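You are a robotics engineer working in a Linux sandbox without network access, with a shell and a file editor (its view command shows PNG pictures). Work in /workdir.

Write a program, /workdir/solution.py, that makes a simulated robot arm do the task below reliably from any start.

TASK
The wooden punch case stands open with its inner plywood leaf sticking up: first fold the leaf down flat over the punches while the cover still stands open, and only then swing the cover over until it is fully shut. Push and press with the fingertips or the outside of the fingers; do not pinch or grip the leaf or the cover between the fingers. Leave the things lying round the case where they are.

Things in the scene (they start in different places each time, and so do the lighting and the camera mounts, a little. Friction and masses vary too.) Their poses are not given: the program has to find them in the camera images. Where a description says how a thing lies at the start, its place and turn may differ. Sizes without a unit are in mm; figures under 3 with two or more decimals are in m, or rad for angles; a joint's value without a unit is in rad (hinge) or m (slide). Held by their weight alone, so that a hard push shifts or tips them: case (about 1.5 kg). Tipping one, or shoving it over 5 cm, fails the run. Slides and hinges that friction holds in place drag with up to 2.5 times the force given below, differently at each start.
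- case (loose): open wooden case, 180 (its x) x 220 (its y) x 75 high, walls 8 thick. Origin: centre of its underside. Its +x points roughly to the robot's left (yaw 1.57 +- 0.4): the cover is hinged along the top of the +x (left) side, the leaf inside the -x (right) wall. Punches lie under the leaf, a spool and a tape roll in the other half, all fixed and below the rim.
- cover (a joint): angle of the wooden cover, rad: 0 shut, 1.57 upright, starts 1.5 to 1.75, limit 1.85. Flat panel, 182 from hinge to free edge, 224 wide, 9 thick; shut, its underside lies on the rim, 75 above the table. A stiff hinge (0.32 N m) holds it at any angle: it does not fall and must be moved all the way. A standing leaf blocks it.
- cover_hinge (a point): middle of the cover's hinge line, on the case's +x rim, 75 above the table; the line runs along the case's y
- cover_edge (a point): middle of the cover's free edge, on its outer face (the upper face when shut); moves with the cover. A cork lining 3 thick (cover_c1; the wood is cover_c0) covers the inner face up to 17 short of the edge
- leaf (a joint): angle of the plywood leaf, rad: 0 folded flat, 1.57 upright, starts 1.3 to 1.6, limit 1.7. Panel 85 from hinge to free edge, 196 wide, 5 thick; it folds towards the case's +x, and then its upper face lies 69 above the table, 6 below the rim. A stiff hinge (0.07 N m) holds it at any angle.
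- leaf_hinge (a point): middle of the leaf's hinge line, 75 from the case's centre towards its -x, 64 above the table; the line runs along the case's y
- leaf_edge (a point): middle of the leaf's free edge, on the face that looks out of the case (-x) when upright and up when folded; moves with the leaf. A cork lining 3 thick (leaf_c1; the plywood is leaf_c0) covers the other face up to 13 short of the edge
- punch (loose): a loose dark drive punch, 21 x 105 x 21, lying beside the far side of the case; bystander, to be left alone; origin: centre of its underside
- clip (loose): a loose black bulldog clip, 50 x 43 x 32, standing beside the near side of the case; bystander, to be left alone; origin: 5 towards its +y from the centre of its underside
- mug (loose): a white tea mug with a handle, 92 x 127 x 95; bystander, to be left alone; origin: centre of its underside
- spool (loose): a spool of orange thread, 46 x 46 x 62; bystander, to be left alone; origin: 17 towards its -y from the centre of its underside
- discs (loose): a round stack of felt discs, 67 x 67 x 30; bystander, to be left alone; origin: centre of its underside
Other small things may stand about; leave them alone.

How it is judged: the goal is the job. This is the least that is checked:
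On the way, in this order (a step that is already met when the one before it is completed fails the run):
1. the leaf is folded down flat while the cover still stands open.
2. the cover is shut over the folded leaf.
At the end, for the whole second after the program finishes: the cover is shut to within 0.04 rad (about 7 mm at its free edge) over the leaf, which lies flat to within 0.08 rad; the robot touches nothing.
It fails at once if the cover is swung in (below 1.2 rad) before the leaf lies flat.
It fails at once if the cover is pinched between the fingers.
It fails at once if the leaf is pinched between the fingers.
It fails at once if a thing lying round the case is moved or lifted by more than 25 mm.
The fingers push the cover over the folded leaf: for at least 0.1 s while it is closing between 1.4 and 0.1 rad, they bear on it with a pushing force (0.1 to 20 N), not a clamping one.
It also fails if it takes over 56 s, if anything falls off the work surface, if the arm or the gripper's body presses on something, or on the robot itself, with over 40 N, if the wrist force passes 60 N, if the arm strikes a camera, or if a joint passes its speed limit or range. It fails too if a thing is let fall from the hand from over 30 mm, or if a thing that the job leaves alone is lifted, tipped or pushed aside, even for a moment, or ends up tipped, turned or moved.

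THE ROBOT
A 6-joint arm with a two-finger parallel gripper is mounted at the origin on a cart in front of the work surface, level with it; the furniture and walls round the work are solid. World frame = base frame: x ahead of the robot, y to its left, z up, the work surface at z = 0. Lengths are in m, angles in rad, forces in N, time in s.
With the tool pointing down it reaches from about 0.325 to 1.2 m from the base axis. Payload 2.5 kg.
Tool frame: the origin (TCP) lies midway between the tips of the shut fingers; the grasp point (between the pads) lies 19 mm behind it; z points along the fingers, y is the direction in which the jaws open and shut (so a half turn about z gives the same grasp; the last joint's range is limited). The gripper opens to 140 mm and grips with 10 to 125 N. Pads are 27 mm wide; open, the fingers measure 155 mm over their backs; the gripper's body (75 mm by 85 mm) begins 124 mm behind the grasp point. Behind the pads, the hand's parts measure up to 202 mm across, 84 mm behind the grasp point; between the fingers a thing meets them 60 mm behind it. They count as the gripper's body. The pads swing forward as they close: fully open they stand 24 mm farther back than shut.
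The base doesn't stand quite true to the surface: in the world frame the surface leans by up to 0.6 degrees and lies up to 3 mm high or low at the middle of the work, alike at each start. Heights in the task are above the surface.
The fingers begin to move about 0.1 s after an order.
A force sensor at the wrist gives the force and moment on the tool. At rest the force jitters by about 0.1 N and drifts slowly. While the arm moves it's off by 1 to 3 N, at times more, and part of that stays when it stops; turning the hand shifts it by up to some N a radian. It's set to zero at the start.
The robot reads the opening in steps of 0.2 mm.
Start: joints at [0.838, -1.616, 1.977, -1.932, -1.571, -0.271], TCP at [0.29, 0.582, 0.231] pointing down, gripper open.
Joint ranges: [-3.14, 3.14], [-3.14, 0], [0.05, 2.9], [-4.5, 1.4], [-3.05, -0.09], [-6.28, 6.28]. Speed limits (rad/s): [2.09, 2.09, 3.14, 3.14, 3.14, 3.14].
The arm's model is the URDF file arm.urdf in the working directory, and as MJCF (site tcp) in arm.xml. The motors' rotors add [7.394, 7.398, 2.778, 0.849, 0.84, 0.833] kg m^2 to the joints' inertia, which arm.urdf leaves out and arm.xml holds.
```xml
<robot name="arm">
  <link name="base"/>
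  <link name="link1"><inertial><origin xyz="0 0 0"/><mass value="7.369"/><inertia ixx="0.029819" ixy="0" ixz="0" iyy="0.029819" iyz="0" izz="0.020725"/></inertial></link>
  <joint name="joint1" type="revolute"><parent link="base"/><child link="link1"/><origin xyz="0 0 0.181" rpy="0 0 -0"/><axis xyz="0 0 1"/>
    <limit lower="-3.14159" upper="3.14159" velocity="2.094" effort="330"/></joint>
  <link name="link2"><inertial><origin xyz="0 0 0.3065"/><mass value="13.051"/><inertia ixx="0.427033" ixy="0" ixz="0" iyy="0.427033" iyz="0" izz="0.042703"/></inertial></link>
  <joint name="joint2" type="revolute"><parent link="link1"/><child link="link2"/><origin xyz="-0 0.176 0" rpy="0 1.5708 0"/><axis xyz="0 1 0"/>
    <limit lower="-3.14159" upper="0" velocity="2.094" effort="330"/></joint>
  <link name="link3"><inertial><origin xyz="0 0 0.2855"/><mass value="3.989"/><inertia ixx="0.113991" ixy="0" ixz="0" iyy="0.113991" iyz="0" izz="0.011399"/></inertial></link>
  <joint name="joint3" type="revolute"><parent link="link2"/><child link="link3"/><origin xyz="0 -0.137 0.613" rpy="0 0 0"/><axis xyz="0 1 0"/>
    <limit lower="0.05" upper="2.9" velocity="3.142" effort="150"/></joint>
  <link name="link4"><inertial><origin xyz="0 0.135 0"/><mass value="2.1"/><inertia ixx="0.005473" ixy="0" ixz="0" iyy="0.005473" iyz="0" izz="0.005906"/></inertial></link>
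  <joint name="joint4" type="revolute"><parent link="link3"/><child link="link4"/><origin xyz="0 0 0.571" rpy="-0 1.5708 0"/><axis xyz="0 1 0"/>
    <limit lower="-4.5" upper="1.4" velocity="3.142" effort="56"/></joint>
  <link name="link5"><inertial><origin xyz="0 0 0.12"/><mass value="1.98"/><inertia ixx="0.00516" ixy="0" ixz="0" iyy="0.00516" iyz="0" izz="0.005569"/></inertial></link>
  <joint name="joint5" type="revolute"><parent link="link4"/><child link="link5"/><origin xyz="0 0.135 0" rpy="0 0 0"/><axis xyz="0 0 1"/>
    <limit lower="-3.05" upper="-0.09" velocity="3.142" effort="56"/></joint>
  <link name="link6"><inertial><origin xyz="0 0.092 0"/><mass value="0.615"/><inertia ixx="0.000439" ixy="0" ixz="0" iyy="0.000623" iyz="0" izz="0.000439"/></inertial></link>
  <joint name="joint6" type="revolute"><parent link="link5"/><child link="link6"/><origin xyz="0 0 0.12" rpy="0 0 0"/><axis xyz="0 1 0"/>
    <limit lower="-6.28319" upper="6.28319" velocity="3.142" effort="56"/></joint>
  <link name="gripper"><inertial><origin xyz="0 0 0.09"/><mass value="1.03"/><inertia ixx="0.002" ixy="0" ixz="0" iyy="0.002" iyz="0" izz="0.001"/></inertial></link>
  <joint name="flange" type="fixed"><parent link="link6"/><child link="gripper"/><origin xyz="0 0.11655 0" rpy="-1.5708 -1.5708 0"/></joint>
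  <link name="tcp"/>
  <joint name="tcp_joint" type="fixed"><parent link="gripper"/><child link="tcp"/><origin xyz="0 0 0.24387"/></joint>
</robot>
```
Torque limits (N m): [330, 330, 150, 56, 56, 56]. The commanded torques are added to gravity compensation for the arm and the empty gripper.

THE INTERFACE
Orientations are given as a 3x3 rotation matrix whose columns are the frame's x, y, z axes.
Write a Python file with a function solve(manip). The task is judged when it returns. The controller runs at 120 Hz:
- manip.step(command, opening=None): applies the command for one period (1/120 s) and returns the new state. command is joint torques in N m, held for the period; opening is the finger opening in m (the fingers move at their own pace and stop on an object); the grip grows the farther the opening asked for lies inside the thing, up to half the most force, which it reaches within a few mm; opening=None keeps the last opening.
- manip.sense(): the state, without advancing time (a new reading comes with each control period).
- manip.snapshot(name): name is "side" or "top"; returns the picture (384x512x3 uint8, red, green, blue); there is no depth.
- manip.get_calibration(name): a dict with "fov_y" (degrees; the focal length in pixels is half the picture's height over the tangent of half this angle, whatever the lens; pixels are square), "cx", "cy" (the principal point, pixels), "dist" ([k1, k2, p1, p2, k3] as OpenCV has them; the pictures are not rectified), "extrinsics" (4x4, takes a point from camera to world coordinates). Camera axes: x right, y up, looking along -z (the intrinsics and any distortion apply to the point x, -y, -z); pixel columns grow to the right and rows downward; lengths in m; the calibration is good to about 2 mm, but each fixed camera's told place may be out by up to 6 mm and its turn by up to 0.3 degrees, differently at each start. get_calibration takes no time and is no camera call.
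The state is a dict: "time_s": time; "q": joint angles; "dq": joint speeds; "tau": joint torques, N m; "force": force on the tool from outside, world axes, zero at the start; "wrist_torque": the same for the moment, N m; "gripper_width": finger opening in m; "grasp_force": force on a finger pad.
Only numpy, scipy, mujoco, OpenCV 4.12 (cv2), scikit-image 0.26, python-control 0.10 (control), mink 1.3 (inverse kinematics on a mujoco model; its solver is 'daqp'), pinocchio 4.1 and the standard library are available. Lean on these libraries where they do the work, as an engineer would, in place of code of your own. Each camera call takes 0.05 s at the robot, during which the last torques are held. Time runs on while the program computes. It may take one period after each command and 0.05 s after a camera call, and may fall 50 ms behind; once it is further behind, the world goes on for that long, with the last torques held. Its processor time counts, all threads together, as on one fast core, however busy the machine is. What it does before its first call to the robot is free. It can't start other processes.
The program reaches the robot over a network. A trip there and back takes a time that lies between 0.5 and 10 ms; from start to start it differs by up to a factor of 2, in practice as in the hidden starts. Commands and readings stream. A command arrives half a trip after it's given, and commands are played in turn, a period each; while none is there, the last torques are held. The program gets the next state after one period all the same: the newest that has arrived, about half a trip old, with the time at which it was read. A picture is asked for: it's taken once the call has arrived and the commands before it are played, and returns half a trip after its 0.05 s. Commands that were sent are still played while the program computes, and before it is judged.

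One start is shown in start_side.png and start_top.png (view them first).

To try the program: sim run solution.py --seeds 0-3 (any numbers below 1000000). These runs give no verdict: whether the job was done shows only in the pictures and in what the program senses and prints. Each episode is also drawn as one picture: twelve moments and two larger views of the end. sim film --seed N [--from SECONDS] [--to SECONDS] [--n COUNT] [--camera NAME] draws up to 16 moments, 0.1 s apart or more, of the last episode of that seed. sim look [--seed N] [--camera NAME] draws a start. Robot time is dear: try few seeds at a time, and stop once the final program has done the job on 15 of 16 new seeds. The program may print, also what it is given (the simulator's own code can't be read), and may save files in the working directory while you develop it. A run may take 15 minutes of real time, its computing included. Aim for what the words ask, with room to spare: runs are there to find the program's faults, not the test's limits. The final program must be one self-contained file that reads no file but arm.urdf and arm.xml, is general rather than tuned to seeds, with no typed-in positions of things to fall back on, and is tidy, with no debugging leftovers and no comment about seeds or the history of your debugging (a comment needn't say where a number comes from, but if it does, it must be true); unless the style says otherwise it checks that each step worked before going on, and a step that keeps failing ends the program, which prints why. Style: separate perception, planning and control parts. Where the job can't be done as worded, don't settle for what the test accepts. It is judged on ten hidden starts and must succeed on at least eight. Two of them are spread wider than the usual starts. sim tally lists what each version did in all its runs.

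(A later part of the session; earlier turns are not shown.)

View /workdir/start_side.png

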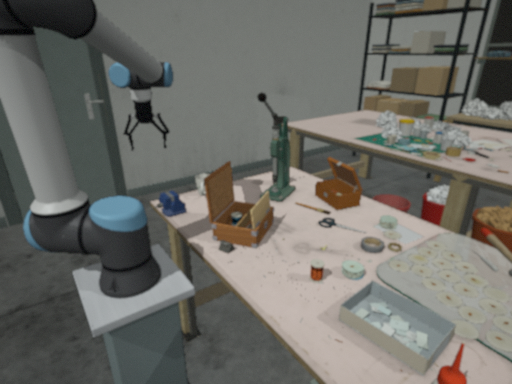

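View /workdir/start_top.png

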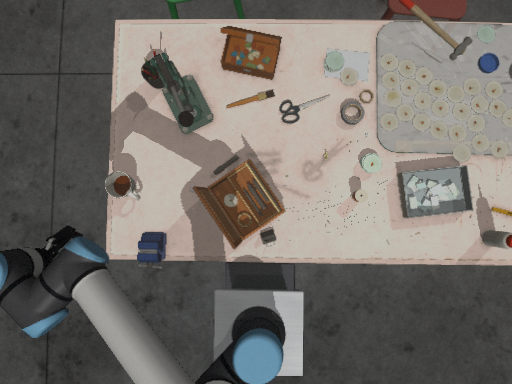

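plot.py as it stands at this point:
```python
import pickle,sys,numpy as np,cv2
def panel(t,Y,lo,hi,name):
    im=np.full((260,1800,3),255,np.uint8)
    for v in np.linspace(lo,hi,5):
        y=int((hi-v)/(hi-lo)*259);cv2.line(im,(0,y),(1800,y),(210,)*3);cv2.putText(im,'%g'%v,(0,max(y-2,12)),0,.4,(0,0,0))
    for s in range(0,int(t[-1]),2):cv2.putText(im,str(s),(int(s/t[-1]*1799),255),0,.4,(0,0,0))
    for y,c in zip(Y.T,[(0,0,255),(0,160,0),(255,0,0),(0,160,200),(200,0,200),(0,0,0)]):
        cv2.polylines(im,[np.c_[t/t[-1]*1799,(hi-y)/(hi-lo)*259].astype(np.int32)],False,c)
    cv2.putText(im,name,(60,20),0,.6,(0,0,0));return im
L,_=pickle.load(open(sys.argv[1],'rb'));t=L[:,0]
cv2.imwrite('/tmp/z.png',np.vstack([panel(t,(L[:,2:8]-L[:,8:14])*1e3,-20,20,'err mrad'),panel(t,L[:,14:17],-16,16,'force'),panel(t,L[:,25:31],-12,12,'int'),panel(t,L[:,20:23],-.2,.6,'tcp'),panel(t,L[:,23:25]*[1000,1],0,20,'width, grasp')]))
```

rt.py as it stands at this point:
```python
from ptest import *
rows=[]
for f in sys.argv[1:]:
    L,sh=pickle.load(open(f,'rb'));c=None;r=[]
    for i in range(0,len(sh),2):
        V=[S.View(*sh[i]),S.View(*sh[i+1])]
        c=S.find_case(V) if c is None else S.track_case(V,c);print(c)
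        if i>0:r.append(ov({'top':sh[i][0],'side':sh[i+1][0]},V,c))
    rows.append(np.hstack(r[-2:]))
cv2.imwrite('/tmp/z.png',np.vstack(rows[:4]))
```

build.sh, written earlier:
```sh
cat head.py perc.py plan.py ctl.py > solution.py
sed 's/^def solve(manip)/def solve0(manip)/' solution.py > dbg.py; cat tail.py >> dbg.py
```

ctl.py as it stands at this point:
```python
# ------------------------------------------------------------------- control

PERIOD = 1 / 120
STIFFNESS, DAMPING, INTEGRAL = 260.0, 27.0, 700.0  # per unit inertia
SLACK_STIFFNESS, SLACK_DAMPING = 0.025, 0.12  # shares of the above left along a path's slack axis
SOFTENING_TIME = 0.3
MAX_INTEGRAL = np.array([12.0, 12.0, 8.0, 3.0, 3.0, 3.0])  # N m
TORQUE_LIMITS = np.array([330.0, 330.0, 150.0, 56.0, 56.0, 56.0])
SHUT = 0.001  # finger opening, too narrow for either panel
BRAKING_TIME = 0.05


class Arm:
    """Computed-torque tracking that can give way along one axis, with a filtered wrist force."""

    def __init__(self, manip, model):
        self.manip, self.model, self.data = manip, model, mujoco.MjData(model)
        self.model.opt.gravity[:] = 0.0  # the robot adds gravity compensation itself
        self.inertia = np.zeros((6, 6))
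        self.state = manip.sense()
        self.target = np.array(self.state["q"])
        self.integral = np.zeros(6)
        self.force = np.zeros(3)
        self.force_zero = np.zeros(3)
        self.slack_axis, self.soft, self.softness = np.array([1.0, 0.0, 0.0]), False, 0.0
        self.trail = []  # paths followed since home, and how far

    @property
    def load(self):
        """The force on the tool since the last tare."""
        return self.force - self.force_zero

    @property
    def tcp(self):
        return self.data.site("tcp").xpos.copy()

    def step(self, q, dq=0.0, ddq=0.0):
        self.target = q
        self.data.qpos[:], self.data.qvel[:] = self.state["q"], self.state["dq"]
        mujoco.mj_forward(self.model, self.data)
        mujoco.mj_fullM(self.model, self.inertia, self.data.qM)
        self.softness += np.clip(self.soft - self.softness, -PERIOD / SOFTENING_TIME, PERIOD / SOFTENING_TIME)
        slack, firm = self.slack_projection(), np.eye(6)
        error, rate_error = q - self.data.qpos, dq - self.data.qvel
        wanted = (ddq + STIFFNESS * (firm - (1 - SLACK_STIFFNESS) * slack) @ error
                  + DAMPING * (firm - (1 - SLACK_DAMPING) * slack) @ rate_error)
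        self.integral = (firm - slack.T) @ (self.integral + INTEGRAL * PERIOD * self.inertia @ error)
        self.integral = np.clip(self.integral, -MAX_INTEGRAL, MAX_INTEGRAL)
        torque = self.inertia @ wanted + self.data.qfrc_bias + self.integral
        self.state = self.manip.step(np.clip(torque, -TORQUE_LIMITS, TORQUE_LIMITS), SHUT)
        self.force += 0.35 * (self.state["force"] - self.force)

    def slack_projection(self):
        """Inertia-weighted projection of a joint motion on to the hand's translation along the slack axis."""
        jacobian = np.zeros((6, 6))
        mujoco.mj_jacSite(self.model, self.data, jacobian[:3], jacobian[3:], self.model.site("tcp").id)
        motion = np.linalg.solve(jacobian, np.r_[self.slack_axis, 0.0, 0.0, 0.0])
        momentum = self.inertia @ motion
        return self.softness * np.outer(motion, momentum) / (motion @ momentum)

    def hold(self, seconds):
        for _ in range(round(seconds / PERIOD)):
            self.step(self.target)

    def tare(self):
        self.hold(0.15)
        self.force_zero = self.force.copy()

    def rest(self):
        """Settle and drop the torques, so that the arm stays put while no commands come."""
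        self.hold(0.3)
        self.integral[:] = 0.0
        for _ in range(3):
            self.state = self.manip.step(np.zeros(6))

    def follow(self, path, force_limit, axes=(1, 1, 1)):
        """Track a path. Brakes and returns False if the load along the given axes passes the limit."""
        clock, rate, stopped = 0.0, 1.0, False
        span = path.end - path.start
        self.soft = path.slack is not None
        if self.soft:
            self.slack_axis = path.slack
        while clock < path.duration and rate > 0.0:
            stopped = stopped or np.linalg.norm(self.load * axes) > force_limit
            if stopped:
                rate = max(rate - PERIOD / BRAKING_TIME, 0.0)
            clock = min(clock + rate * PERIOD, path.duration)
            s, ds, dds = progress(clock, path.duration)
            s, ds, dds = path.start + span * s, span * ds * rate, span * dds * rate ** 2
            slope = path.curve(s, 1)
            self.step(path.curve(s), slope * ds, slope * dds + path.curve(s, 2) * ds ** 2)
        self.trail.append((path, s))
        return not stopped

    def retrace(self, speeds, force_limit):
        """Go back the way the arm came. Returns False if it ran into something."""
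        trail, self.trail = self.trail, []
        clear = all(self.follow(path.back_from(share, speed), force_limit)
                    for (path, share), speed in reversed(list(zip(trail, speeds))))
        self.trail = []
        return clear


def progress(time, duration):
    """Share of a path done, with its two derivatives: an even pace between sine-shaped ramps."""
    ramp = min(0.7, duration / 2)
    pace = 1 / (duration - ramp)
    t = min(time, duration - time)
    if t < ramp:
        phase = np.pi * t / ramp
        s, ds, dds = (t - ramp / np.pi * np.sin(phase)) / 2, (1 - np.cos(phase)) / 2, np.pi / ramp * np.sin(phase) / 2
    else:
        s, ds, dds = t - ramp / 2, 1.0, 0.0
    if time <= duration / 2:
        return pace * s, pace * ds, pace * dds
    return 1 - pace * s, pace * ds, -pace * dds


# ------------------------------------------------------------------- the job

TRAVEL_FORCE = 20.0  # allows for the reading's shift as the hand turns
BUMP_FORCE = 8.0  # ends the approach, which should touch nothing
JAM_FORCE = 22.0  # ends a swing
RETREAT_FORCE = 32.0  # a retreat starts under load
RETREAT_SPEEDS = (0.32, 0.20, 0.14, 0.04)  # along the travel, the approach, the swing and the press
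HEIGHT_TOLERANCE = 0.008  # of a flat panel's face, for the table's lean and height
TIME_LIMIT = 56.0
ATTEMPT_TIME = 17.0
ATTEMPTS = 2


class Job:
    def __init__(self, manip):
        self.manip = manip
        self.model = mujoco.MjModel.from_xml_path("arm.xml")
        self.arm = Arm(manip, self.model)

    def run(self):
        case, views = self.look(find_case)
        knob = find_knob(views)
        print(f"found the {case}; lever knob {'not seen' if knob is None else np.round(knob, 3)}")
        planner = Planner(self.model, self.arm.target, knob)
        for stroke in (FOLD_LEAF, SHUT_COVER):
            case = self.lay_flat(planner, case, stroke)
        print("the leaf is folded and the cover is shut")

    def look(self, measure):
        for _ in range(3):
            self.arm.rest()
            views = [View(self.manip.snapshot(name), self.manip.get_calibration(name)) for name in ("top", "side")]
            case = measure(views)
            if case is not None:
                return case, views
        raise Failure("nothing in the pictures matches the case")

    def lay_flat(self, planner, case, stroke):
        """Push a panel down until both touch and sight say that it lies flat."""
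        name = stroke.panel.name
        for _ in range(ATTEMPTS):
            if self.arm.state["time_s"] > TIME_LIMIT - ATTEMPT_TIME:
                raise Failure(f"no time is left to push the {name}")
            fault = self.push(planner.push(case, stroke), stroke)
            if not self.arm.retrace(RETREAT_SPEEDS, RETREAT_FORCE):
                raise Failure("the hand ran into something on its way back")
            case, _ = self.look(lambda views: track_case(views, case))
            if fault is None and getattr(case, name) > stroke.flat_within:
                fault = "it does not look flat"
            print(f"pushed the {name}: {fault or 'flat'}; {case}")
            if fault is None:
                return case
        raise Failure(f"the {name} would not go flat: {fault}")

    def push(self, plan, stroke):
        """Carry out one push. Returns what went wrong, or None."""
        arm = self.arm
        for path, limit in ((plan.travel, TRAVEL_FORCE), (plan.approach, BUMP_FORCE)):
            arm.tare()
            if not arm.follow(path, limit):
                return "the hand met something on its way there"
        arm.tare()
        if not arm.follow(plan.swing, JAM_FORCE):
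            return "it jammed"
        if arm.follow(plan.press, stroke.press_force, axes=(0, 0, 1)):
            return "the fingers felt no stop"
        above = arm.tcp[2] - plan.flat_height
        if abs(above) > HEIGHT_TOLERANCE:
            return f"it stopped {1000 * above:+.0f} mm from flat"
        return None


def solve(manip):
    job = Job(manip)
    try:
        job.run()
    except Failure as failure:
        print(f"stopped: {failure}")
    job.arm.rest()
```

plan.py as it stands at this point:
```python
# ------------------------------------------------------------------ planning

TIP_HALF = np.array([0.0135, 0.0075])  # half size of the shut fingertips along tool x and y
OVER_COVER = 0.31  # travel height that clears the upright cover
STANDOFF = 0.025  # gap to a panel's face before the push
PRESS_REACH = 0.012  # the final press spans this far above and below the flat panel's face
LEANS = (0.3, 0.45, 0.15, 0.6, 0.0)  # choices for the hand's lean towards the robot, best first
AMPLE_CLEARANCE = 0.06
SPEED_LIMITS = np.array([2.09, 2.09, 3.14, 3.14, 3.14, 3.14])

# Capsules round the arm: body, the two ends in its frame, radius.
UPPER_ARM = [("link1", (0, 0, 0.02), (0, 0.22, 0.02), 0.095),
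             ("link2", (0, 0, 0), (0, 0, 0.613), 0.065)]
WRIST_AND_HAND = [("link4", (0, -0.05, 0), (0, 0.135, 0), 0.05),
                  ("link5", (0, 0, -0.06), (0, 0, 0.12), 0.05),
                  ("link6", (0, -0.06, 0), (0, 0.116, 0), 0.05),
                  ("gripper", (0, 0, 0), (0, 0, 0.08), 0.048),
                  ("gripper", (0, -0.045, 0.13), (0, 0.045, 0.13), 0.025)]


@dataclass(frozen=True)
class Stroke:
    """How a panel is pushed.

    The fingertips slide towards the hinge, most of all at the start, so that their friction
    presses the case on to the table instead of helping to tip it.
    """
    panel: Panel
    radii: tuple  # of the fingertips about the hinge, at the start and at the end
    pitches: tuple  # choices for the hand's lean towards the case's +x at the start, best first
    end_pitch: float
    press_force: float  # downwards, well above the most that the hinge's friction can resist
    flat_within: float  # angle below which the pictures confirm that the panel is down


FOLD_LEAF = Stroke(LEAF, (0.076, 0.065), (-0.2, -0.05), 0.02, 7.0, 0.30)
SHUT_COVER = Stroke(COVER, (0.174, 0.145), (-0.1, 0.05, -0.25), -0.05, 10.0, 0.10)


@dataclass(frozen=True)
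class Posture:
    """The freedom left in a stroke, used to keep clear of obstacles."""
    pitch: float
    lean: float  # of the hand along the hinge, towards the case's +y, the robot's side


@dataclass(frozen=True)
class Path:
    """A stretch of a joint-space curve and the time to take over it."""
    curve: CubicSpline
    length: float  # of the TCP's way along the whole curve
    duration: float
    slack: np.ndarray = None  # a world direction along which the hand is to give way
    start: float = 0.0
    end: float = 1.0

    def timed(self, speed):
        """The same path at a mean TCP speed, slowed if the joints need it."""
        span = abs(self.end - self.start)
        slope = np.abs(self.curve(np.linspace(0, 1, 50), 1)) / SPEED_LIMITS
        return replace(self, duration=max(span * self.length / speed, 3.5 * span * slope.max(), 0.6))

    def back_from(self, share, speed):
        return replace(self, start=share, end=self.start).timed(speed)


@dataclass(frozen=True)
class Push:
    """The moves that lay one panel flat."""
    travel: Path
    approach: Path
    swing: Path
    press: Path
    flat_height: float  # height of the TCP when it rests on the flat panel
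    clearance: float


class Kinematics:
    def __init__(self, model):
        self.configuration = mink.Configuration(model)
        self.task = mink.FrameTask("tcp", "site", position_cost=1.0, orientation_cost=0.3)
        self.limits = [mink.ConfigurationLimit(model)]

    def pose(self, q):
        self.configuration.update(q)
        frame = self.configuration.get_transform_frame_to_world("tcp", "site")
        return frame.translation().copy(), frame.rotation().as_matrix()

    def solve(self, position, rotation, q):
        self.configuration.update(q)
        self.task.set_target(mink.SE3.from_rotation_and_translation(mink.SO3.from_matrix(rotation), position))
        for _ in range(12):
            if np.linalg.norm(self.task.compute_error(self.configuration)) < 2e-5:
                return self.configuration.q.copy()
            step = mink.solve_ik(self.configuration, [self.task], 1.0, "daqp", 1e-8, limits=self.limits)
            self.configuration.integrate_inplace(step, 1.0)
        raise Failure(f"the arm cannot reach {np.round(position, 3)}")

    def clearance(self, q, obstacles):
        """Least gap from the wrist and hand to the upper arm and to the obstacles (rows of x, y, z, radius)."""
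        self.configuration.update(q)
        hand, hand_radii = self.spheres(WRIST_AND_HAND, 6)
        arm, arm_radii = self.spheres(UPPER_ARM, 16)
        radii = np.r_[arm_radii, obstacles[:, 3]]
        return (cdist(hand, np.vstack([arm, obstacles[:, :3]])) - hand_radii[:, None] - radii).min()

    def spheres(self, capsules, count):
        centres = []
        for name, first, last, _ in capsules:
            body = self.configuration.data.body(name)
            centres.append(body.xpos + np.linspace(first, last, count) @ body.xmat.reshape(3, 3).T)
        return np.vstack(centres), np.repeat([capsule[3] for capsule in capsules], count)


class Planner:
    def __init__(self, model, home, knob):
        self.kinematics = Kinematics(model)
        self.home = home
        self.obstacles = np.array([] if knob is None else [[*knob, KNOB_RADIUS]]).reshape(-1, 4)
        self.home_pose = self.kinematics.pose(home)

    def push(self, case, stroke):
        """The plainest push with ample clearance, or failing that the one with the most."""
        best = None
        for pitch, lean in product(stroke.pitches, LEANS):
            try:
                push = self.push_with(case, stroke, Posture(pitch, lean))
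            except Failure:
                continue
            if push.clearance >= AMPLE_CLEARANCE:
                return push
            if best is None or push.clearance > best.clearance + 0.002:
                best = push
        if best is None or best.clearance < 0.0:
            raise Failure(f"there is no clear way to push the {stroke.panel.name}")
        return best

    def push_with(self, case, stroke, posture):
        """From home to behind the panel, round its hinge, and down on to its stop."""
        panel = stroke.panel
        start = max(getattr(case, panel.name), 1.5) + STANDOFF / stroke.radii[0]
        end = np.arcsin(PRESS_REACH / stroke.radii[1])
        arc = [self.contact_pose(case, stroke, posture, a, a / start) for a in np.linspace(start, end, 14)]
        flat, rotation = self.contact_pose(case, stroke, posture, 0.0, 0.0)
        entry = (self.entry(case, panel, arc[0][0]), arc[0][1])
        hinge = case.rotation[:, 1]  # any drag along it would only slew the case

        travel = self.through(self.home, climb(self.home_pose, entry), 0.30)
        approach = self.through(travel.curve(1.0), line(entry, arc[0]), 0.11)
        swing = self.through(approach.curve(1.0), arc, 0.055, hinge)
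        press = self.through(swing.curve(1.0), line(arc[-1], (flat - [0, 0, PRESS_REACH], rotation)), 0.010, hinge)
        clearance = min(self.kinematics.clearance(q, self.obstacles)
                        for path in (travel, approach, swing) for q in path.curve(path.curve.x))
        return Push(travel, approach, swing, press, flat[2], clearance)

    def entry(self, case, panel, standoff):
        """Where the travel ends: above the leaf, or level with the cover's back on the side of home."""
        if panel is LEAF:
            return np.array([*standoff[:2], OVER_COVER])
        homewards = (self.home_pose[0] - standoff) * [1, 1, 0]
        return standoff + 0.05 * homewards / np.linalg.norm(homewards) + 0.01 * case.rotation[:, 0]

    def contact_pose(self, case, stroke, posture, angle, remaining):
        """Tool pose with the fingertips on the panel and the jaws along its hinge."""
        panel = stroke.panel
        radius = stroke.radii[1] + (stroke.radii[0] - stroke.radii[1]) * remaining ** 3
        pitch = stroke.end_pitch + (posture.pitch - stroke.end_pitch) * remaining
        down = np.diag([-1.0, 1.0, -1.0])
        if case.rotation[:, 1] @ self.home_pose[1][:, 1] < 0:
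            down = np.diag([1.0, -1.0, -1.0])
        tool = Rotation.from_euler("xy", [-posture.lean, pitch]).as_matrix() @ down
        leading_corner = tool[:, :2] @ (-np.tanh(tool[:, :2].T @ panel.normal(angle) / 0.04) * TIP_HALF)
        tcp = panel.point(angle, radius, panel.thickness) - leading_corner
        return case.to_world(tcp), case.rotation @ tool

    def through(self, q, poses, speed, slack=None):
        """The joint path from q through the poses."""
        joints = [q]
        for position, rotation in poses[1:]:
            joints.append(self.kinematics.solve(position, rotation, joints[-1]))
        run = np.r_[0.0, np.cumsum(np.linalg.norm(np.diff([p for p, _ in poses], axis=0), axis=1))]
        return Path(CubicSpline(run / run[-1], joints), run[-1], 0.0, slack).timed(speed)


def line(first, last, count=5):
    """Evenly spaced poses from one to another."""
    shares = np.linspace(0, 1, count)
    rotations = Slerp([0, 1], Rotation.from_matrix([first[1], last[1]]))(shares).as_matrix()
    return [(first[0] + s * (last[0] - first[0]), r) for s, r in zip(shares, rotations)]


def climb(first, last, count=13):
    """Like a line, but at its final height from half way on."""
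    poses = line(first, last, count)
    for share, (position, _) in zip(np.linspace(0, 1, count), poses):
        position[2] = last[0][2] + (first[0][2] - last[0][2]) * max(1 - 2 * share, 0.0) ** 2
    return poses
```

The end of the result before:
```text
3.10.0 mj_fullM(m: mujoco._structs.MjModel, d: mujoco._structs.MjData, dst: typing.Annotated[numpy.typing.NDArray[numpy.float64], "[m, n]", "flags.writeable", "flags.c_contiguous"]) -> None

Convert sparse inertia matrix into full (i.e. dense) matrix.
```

```bash
cd /workdir; sed -i 's/mj_fullM(self.model, self.inertia, self.data.qM)/mj_fullM(self.model, self.data, self.inertia)/' ctl.py; sh build.sh; rm logs/*; sim run dbg.py --seeds 0; python plot.py logs/*; cp /tmp/z.png /tmp/y.png; python rt.py logs/*
```

View /tmp/y.png

View /tmp/z.png

```text
seed 0: ran (32.15 s, 0.63 s of it while the program computed)
  peaks (forces smoothed over 0.04 s; joint_speed as a share of its limit): {'wrist_N': 14.47, 'joint_speed': 0.46}
  printed:
    found the case at (0.551, 0.040), yaw 1.70, leaf 1.55, cover 1.71; lever knob [0.657 0.186 0.495]
       clearance 0.138 flat 0.0713
       t 4.2 ok True maxF 4.5 endF [-3.9 -0.   0.8] z 0.3100
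       t 6.0 ok True maxF 1.9 endF [ 0.1 -0.2  0.3] z 0.1307
       t 8.3 ok True maxF 2.6 endF [-0.6  0.4 -0.2] z 0.0827
       t 9.8 ok False maxF 12.2 endF [-6.1 -0.7  9.1] z 0.0700
    pushed the leaf: flat; case at (0.552, 0.039), yaw 1.70, leaf 0.00, cover 1.72
       clearance 0.127 flat 0.0868
       t 17.9 ok True maxF 4.3 endF [-4.  -0.1  0.3] z 0.2385
       t 18.6 ok True maxF 2.0 endF [ 0.1 -0.3  0. ] z 0.2384
       t 23.7 ok True maxF 8.8 endF [-0.4 -3.6  3.5] z 0.0987
       t 25.1 ok False maxF 15.8 endF [-6.3 -1.5 12.7] z 0.0854
    pushed the cover: flat; case at (0.554, 0.035), yaw 1.68, leaf 0.00, cover 0.00
    the leaf is folded and the cover is shut
    logs/21935873.pkl
seed 0 drawn, picture: /workdir/pics/film_10_0.png
1 run
    [np.float64(0.924), np.float64(0.522)]case at (0.551, 0.040), yaw 1.70, leaf 1.55, cover 1.71
    [np.float64(0.925)]case at (0.552, 0.039), yaw 1.70, leaf 0.00, cover 1.72
    [np.float64(0.836)]case at (0.554, 0.035), yaw 1.68, leaf 0.00, cover 0.00
```

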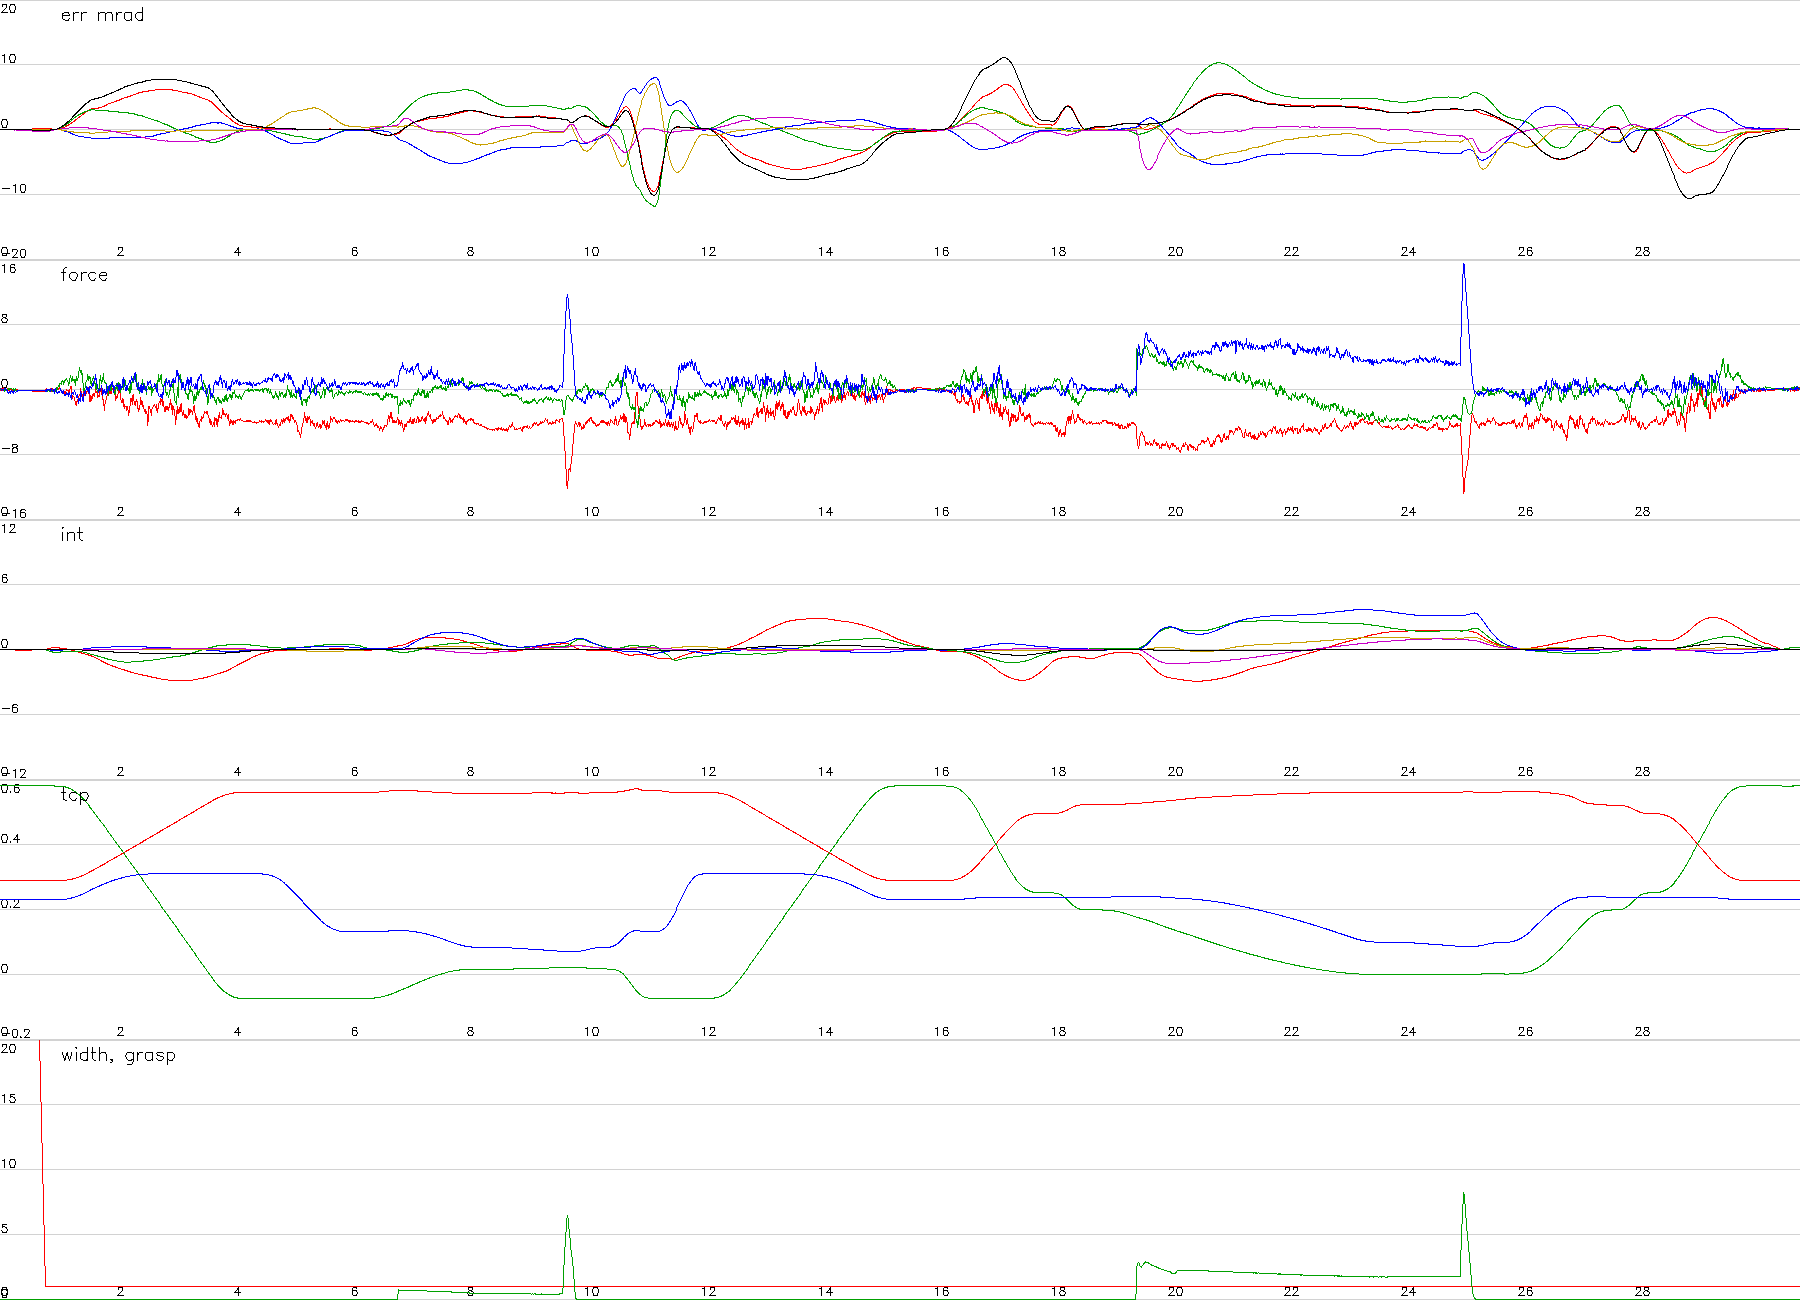

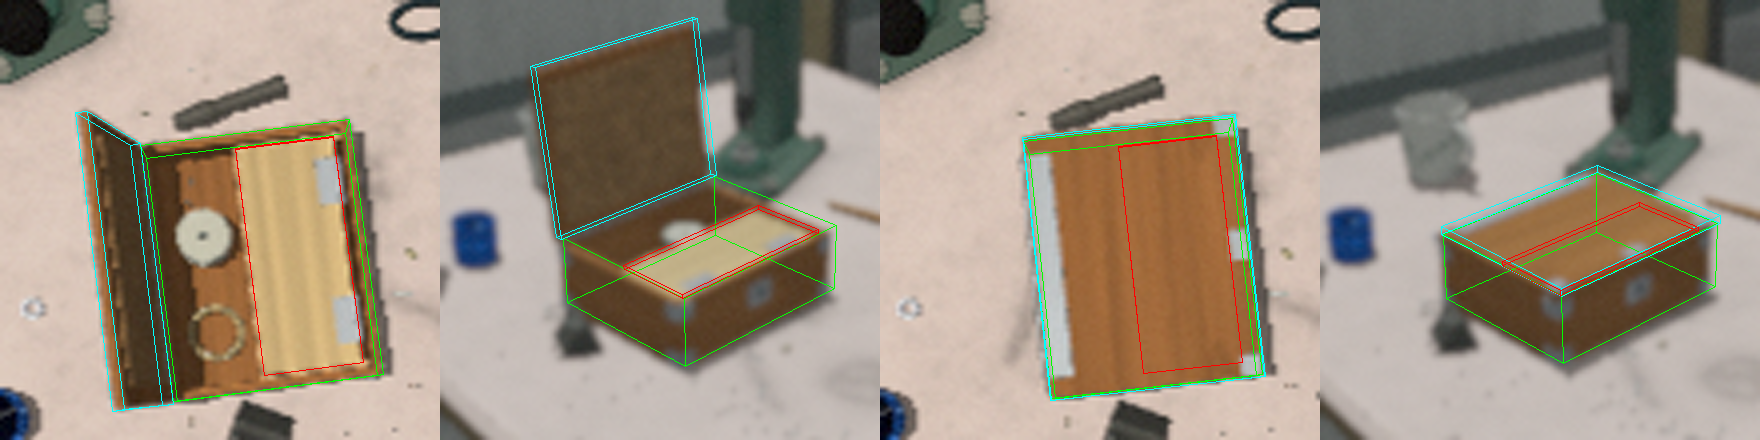

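```bash
cd /workdir; python - <<'E'
s=open('plan.py').read()
a=s.index("        leading_corner =");b=s.index("        return case.to_world(tcp)")
s=s[:a]+'''        facing = tool.T @ panel.normal(angle)
        corner_lead = TIP_HALF[1] * abs(facing[1])
        tcp = panel.point(angle, radius, panel.thickness + corner_lead) + np.sign(facing[0]) * TIP_HALF[0] * tool[:, 0]
'''+s[b:]
s=s.replace("with the fingertips on the panel","with the fingertips' leading edge on the panel")
open('plan.py','w').write(s)
E
sh build.sh; rm logs/*; sim run dbg.py --seeds 0; python plot.py logs/*; cp /tmp/z.png /tmp/y.png
```

View /tmp/y.png

```text
seed 0: ran (31.76 s, 0.62 s of it while the program computed)
  peaks (forces smoothed over 0.04 s; joint_speed as a share of its limit): {'wrist_N': 15.62, 'joint_speed': 0.46}
  printed:
    found the case at (0.551, 0.040), yaw 1.70, leaf 1.55, cover 1.71; lever knob [0.657 0.186 0.495]
       clearance 0.135 flat 0.0715
       t 4.2 ok True maxF 4.5 endF [-3.9 -0.   0.9] z 0.3101
       t 6.0 ok True maxF 2.0 endF [ 0.1 -0.1  0.2] z 0.1321
       t 8.2 ok True maxF 2.9 endF [ 0.   0.1 -0.3] z 0.0827
       t 9.5 ok False maxF 12.7 endF [-5.7  1.6  8.5] z 0.0700
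    pushed the leaf: flat; case at (0.553, 0.039), yaw 1.71, leaf 0.00, cover 1.71
       clearance 0.120 flat 0.0869
       t 17.5 ok True maxF 4.2 endF [-4.1 -0.7 -0. ] z 0.2405
       t 18.3 ok True maxF 2.6 endF [0.2 0.  0.3] z 0.2404
       t 23.4 ok True maxF 8.1 endF [ 0.6 -2.6  3.3] z 0.0986
       t 24.8 ok False maxF 17.4 endF [-7.  -1.6 14.3] z 0.0853
    pushed the cover: flat; case at (0.553, 0.037), yaw 1.69, leaf 0.00, cover 0.00
    the leaf is folded and the cover is shut
    logs/21998680.pkl
seed 0 drawn, picture: /workdir/pics/film_11_0.png
1 run
```

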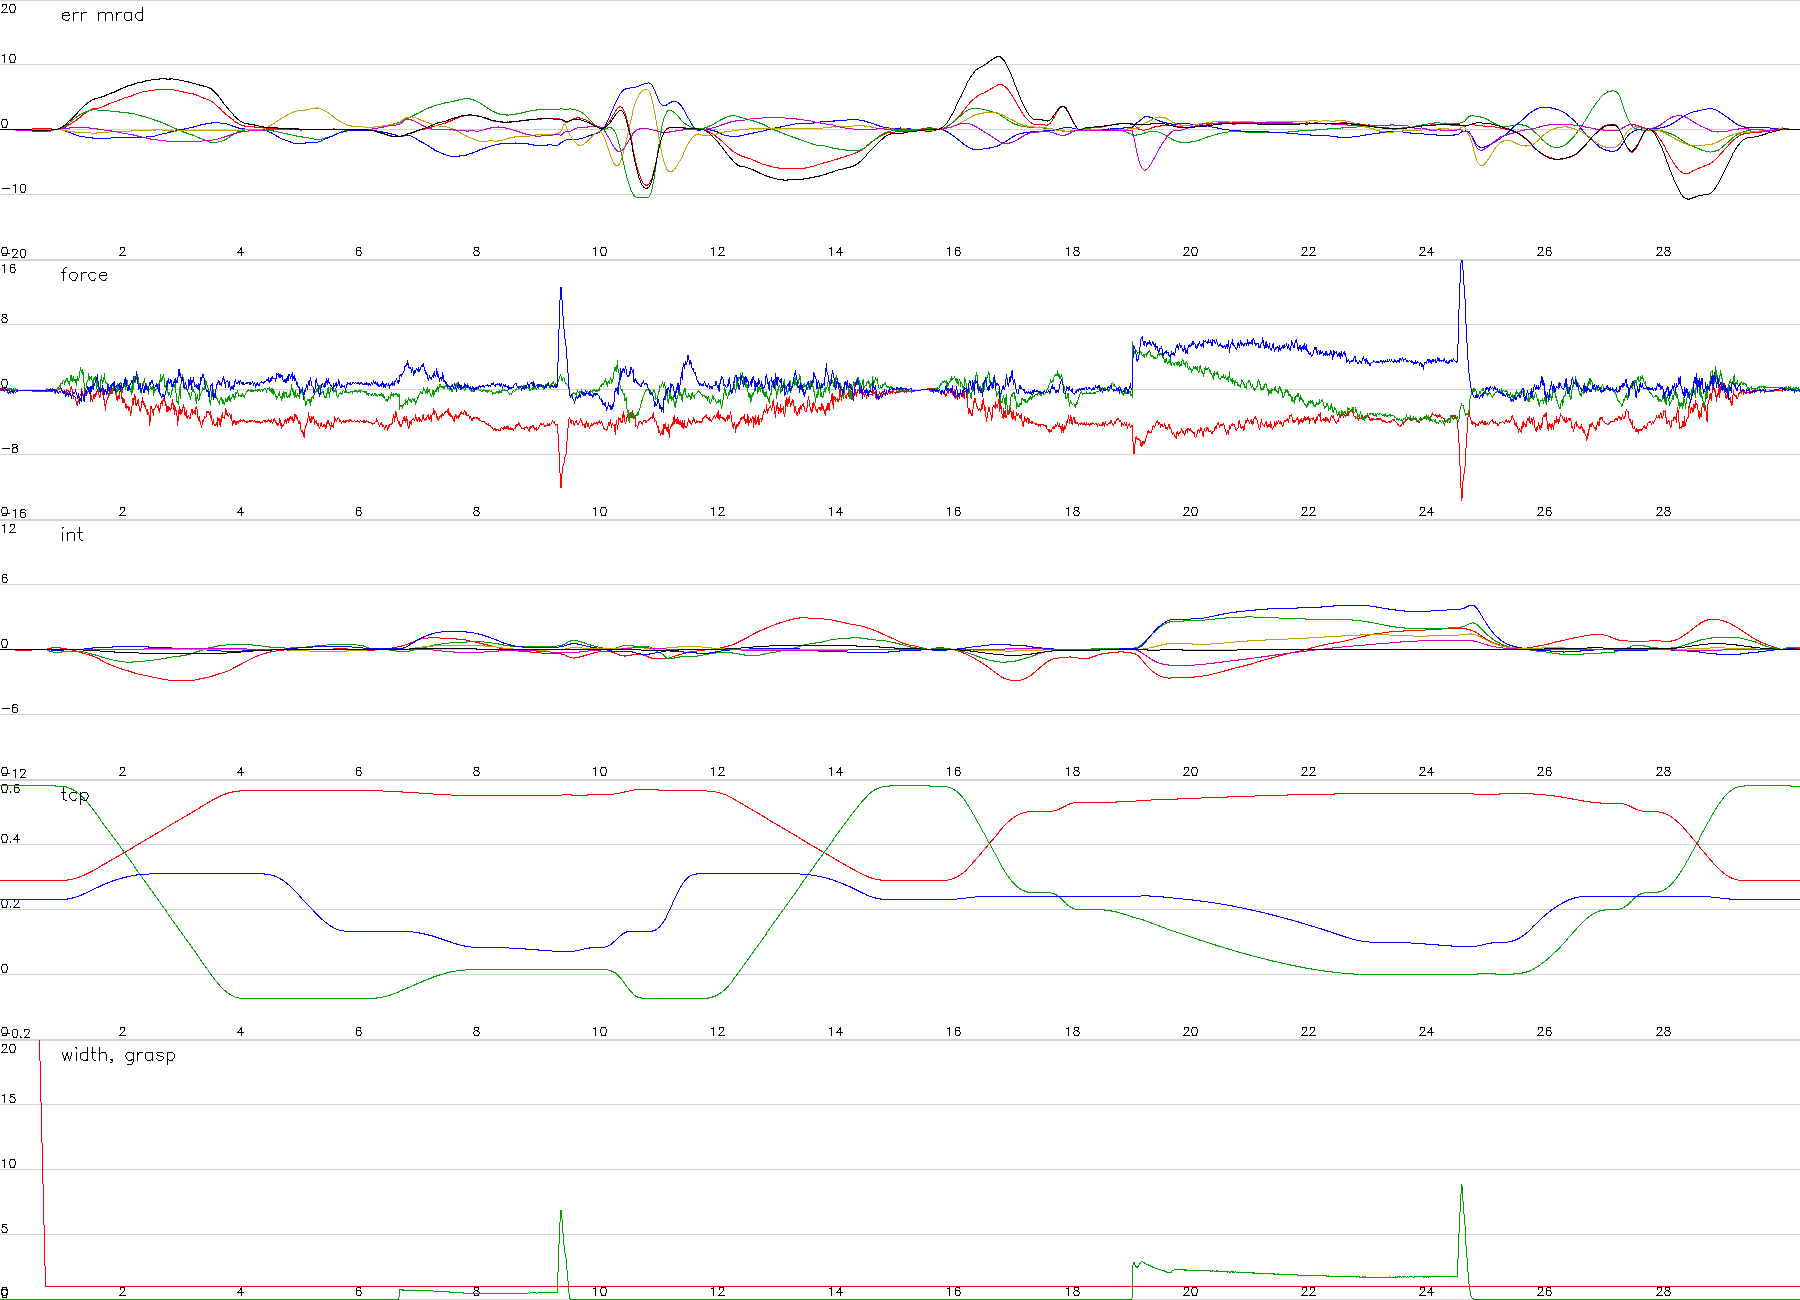

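```bash
cd /workdir; rm logs/*; sim run dbg.py --seeds 4-7; python rt.py logs/*
```

View /tmp/z.png

```text
seed 4: ran (30.96 s, 0.62 s of it while the program computed)
  peaks (forces smoothed over 0.04 s; joint_speed as a share of its limit): {'wrist_N': 13.22, 'joint_speed': 0.55}
  printed:
    found the case at (0.509, 0.084), yaw 1.42, leaf 1.40, cover 1.66; lever knob [0.65  0.183 0.497]
       clearance 0.116 flat 0.0715
       t 4.3 ok True maxF 3.1 endF [ 0.1 -1.4 -1.2] z 0.3100
       t 6.1 ok True maxF 2.1 endF [-0.   0.1  0. ] z 0.1335
       t 8.2 ok True maxF 4.9 endF [-0.4  1.7  3.2] z 0.0822
       t 9.6 ok False maxF 15.0 endF [-4.8  2.2 11.5] z 0.0697
    pushed the leaf: flat; case at (0.510, 0.083), yaw 1.42, leaf 0.00, cover 1.66
       clearance 0.121 flat 0.0869
       t 17.3 ok True maxF 4.3 endF [ 0.3 -1.1 -1. ] z 0.2435
       t 18.0 ok True maxF 2.4 endF [-0.   0.1  0.1] z 0.2434
       t 23.0 ok True maxF 6.6 endF [ 0.1 -2.3  2.9] z 0.0987
       t 24.4 ok False maxF 14.9 endF [-5.7 -0.7 11.8] z 0.0851
    pushed the cover: flat; case at (0.510, 0.082), yaw 1.42, leaf 0.00, cover 0.00
    the leaf is folded and the cover is shut
    logs/22055094.pkl
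seed 5: ran (32.51 s, 0.65 s of it while the program computed)
  peaks (forces smoothed over 0.04 s; joint_speed as a share of its limit): {'wrist_N': 15.06, 'joint_speed': 0.54}
  printed:
    found the case at (0.539, -0.040), yaw 1.12, leaf 1.40, cover 1.53; lever knob [0.65  0.183 0.504]
       clearance 0.137 flat 0.0715
       t 4.9 ok True maxF 2.9 endF [-1.7 -0.1 -0.6] z 0.3100
       t 6.6 ok True maxF 1.8 endF [0.2 0.  0.1] z 0.1334
       t 8.8 ok True maxF 2.8 endF [-0.1  1.5  0.9] z 0.0823
       t 10.1 ok False maxF 14.7 endF [-5.1  4.4 10.4] z 0.0703
    pushed the leaf: flat; case at (0.541, -0.040), yaw 1.13, leaf 0.00, cover 1.61
       clearance 0.073 flat 0.0869
       t 18.8 ok True maxF 3.1 endF [-2.   0.3 -0.8] z 0.2459
       t 19.5 ok True maxF 2.1 endF [ 0.3 -0.4 -0.1] z 0.2457
       t 24.3 ok True maxF 8.3 endF [-1.8 -3.7  4.4] z 0.0985
       t 25.6 ok False maxF 16.9 endF [-7.5 -0.4 13.5] z 0.0856
    pushed the cover: flat; case at (0.540, -0.039), yaw 1.12, leaf 0.00, cover 0.00
    the leaf is folded and the cover is shut
    logs/22055926.pkl
seed 6: ran (34.98 s, 0.64 s of it while the program computed)
  peaks (forces smoothed over 0.04 s; joint_speed as a share of its limit): {'wrist_N': 12.57, 'joint_speed': 0.38}
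  printed:
    found the case at (0.502, -0.062), yaw 1.74, leaf 1.45, cover 1.76; lever knob [0.653 0.182 0.504]
       clearance 0.132 flat 0.0715
       t 5.1 ok True maxF 3.2 endF [-2.6  0.4  1. ] z 0.3101
       t 6.8 ok True maxF 1.9 endF [0.4 0.2 0. ] z 0.1334
       t 8.9 ok True maxF 4.1 endF [0.3 0.8 1.7] z 0.0827
       t 10.3 ok False maxF 12.9 endF [-3.9  2.5  9.1] z 0.0704
    pushed the leaf: flat; case at (0.502, -0.063), yaw 1.75, leaf 0.05, cover 1.76
       clearance 0.160 flat 0.0869
       t 19.8 ok True maxF 3.6 endF [-2.2  0.4  0.9] z 0.2375
       t 20.6 ok True maxF 1.9 endF [ 0.  -0.4 -0.1] z 0.2374
       t 25.8 ok True maxF 5.3 endF [ 0.3 -0.4  1. ] z 0.0987
       t 27.2 ok False maxF 13.7 endF [-4.5  1.4 11.1] z 0.0858
    pushed the cover: flat; case at (0.502, -0.062), yaw 1.74, leaf 0.00, cover 0.00
    the leaf is folded and the cover is shut
    logs/22061212.pkl
seed 7: ran (32.5 s, 0.77 s of it while the program computed)
  peaks (forces smoothed over 0.04 s; joint_speed as a share of its limit): {'wrist_N': 13.57, 'joint_speed': 0.5}
  printed:
    found the case at (0.540, -0.017), yaw 0.85, leaf 1.55, cover 1.57; lever knob [0.65  0.186 0.5  ]
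       clearance 0.108 flat 0.0715
       t 4.7 ok True maxF 3.4 endF [-0.8 -0.6  0.7] z 0.3100
       t 6.5 ok True maxF 1.8 endF [ 0.  -0.2  0.1] z 0.1321
       t 8.6 ok True maxF 3.4 endF [0.8 1.4 1.3] z 0.0825
       t 10.0 ok False maxF 14.3 endF [-4.1  4.1 11. ] z 0.0701
    pushed the leaf: flat; case at (0.540, -0.018), yaw 0.85, leaf 0.00, cover 1.58
       clearance 0.068 flat 0.0869
       t 18.8 ok True maxF 3.0 endF [-0.7 -0.6  0.9] z 0.2489
       t 19.5 ok True maxF 2.1 endF [ 0.  -0.1 -0.5] z 0.2489
       t 24.2 ok True maxF 8.8 endF [-2.1 -2.2  4.3] z 0.0985
       t 25.6 ok False maxF 15.3 endF [-5.9 -0.3 11.6] z 0.0856
    pushed the cover: flat; case at (0.542, -0.018), yaw 0.85, leaf 0.00, cover 0.01
    the leaf is folded and the cover is shut
    logs/22058203.pkl
seed 4 drawn, picture: /workdir/pics/film_15_4.png
seed 5 drawn, picture: /workdir/pics/film_15_5.png
seed 6 drawn, picture: /workdir/pics/film_15_6.png
seed 7 drawn, picture: /workdir/pics/film_15_7.png
4 run
    [np.float64(0.937), np.float64(0.534)]case at (0.509, 0.084), yaw 1.42, leaf 1.40, cover 1.66
    [np.float64(0.932)]case at (0.510, 0.083), yaw 1.42, leaf 0.00, cover 1.66
    [np.float64(0.839)]case at (0.510, 0.082), yaw 1.42, leaf 0.00, cover 0.00
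    [np.float64(0.896), np.float64(0.551)]case at (0.539, -0.040), yaw 1.12, leaf 1.40, cover 1.53
    [np.float64(0.898)]case at (0.541, -0.040), yaw 1.13, leaf 0.00, cover 1.61
    [np.float64(0.831)]case at (0.540, -0.039), yaw 1.12, leaf 0.00, cover 0.00
    [np.float64(0.883), np.float64(0.524)]case at (0.540, -0.017), yaw 0.85, leaf 1.55, cover 1.57
    [np.float64(0.889)]case at (0.540, -0.018), yaw 0.85, leaf 0.00, cover 1.58
    [np.float64(0.829)]case at (0.542, -0.018), yaw 0.85, leaf 0.00, cover 0.01
    [np.float64(0.91), np.float64(0.528)]case at (0.502, -0.062), yaw 1.74, leaf 1.45, cover 1.76
    [np.float64(0.926)]case at (0.502, -0.063), yaw 1.75, leaf 0.05, cover 1.76
    [np.float64(0.845)]case at (0.502, -0.062), yaw 1.74, leaf 0.00, cover 0.00
```

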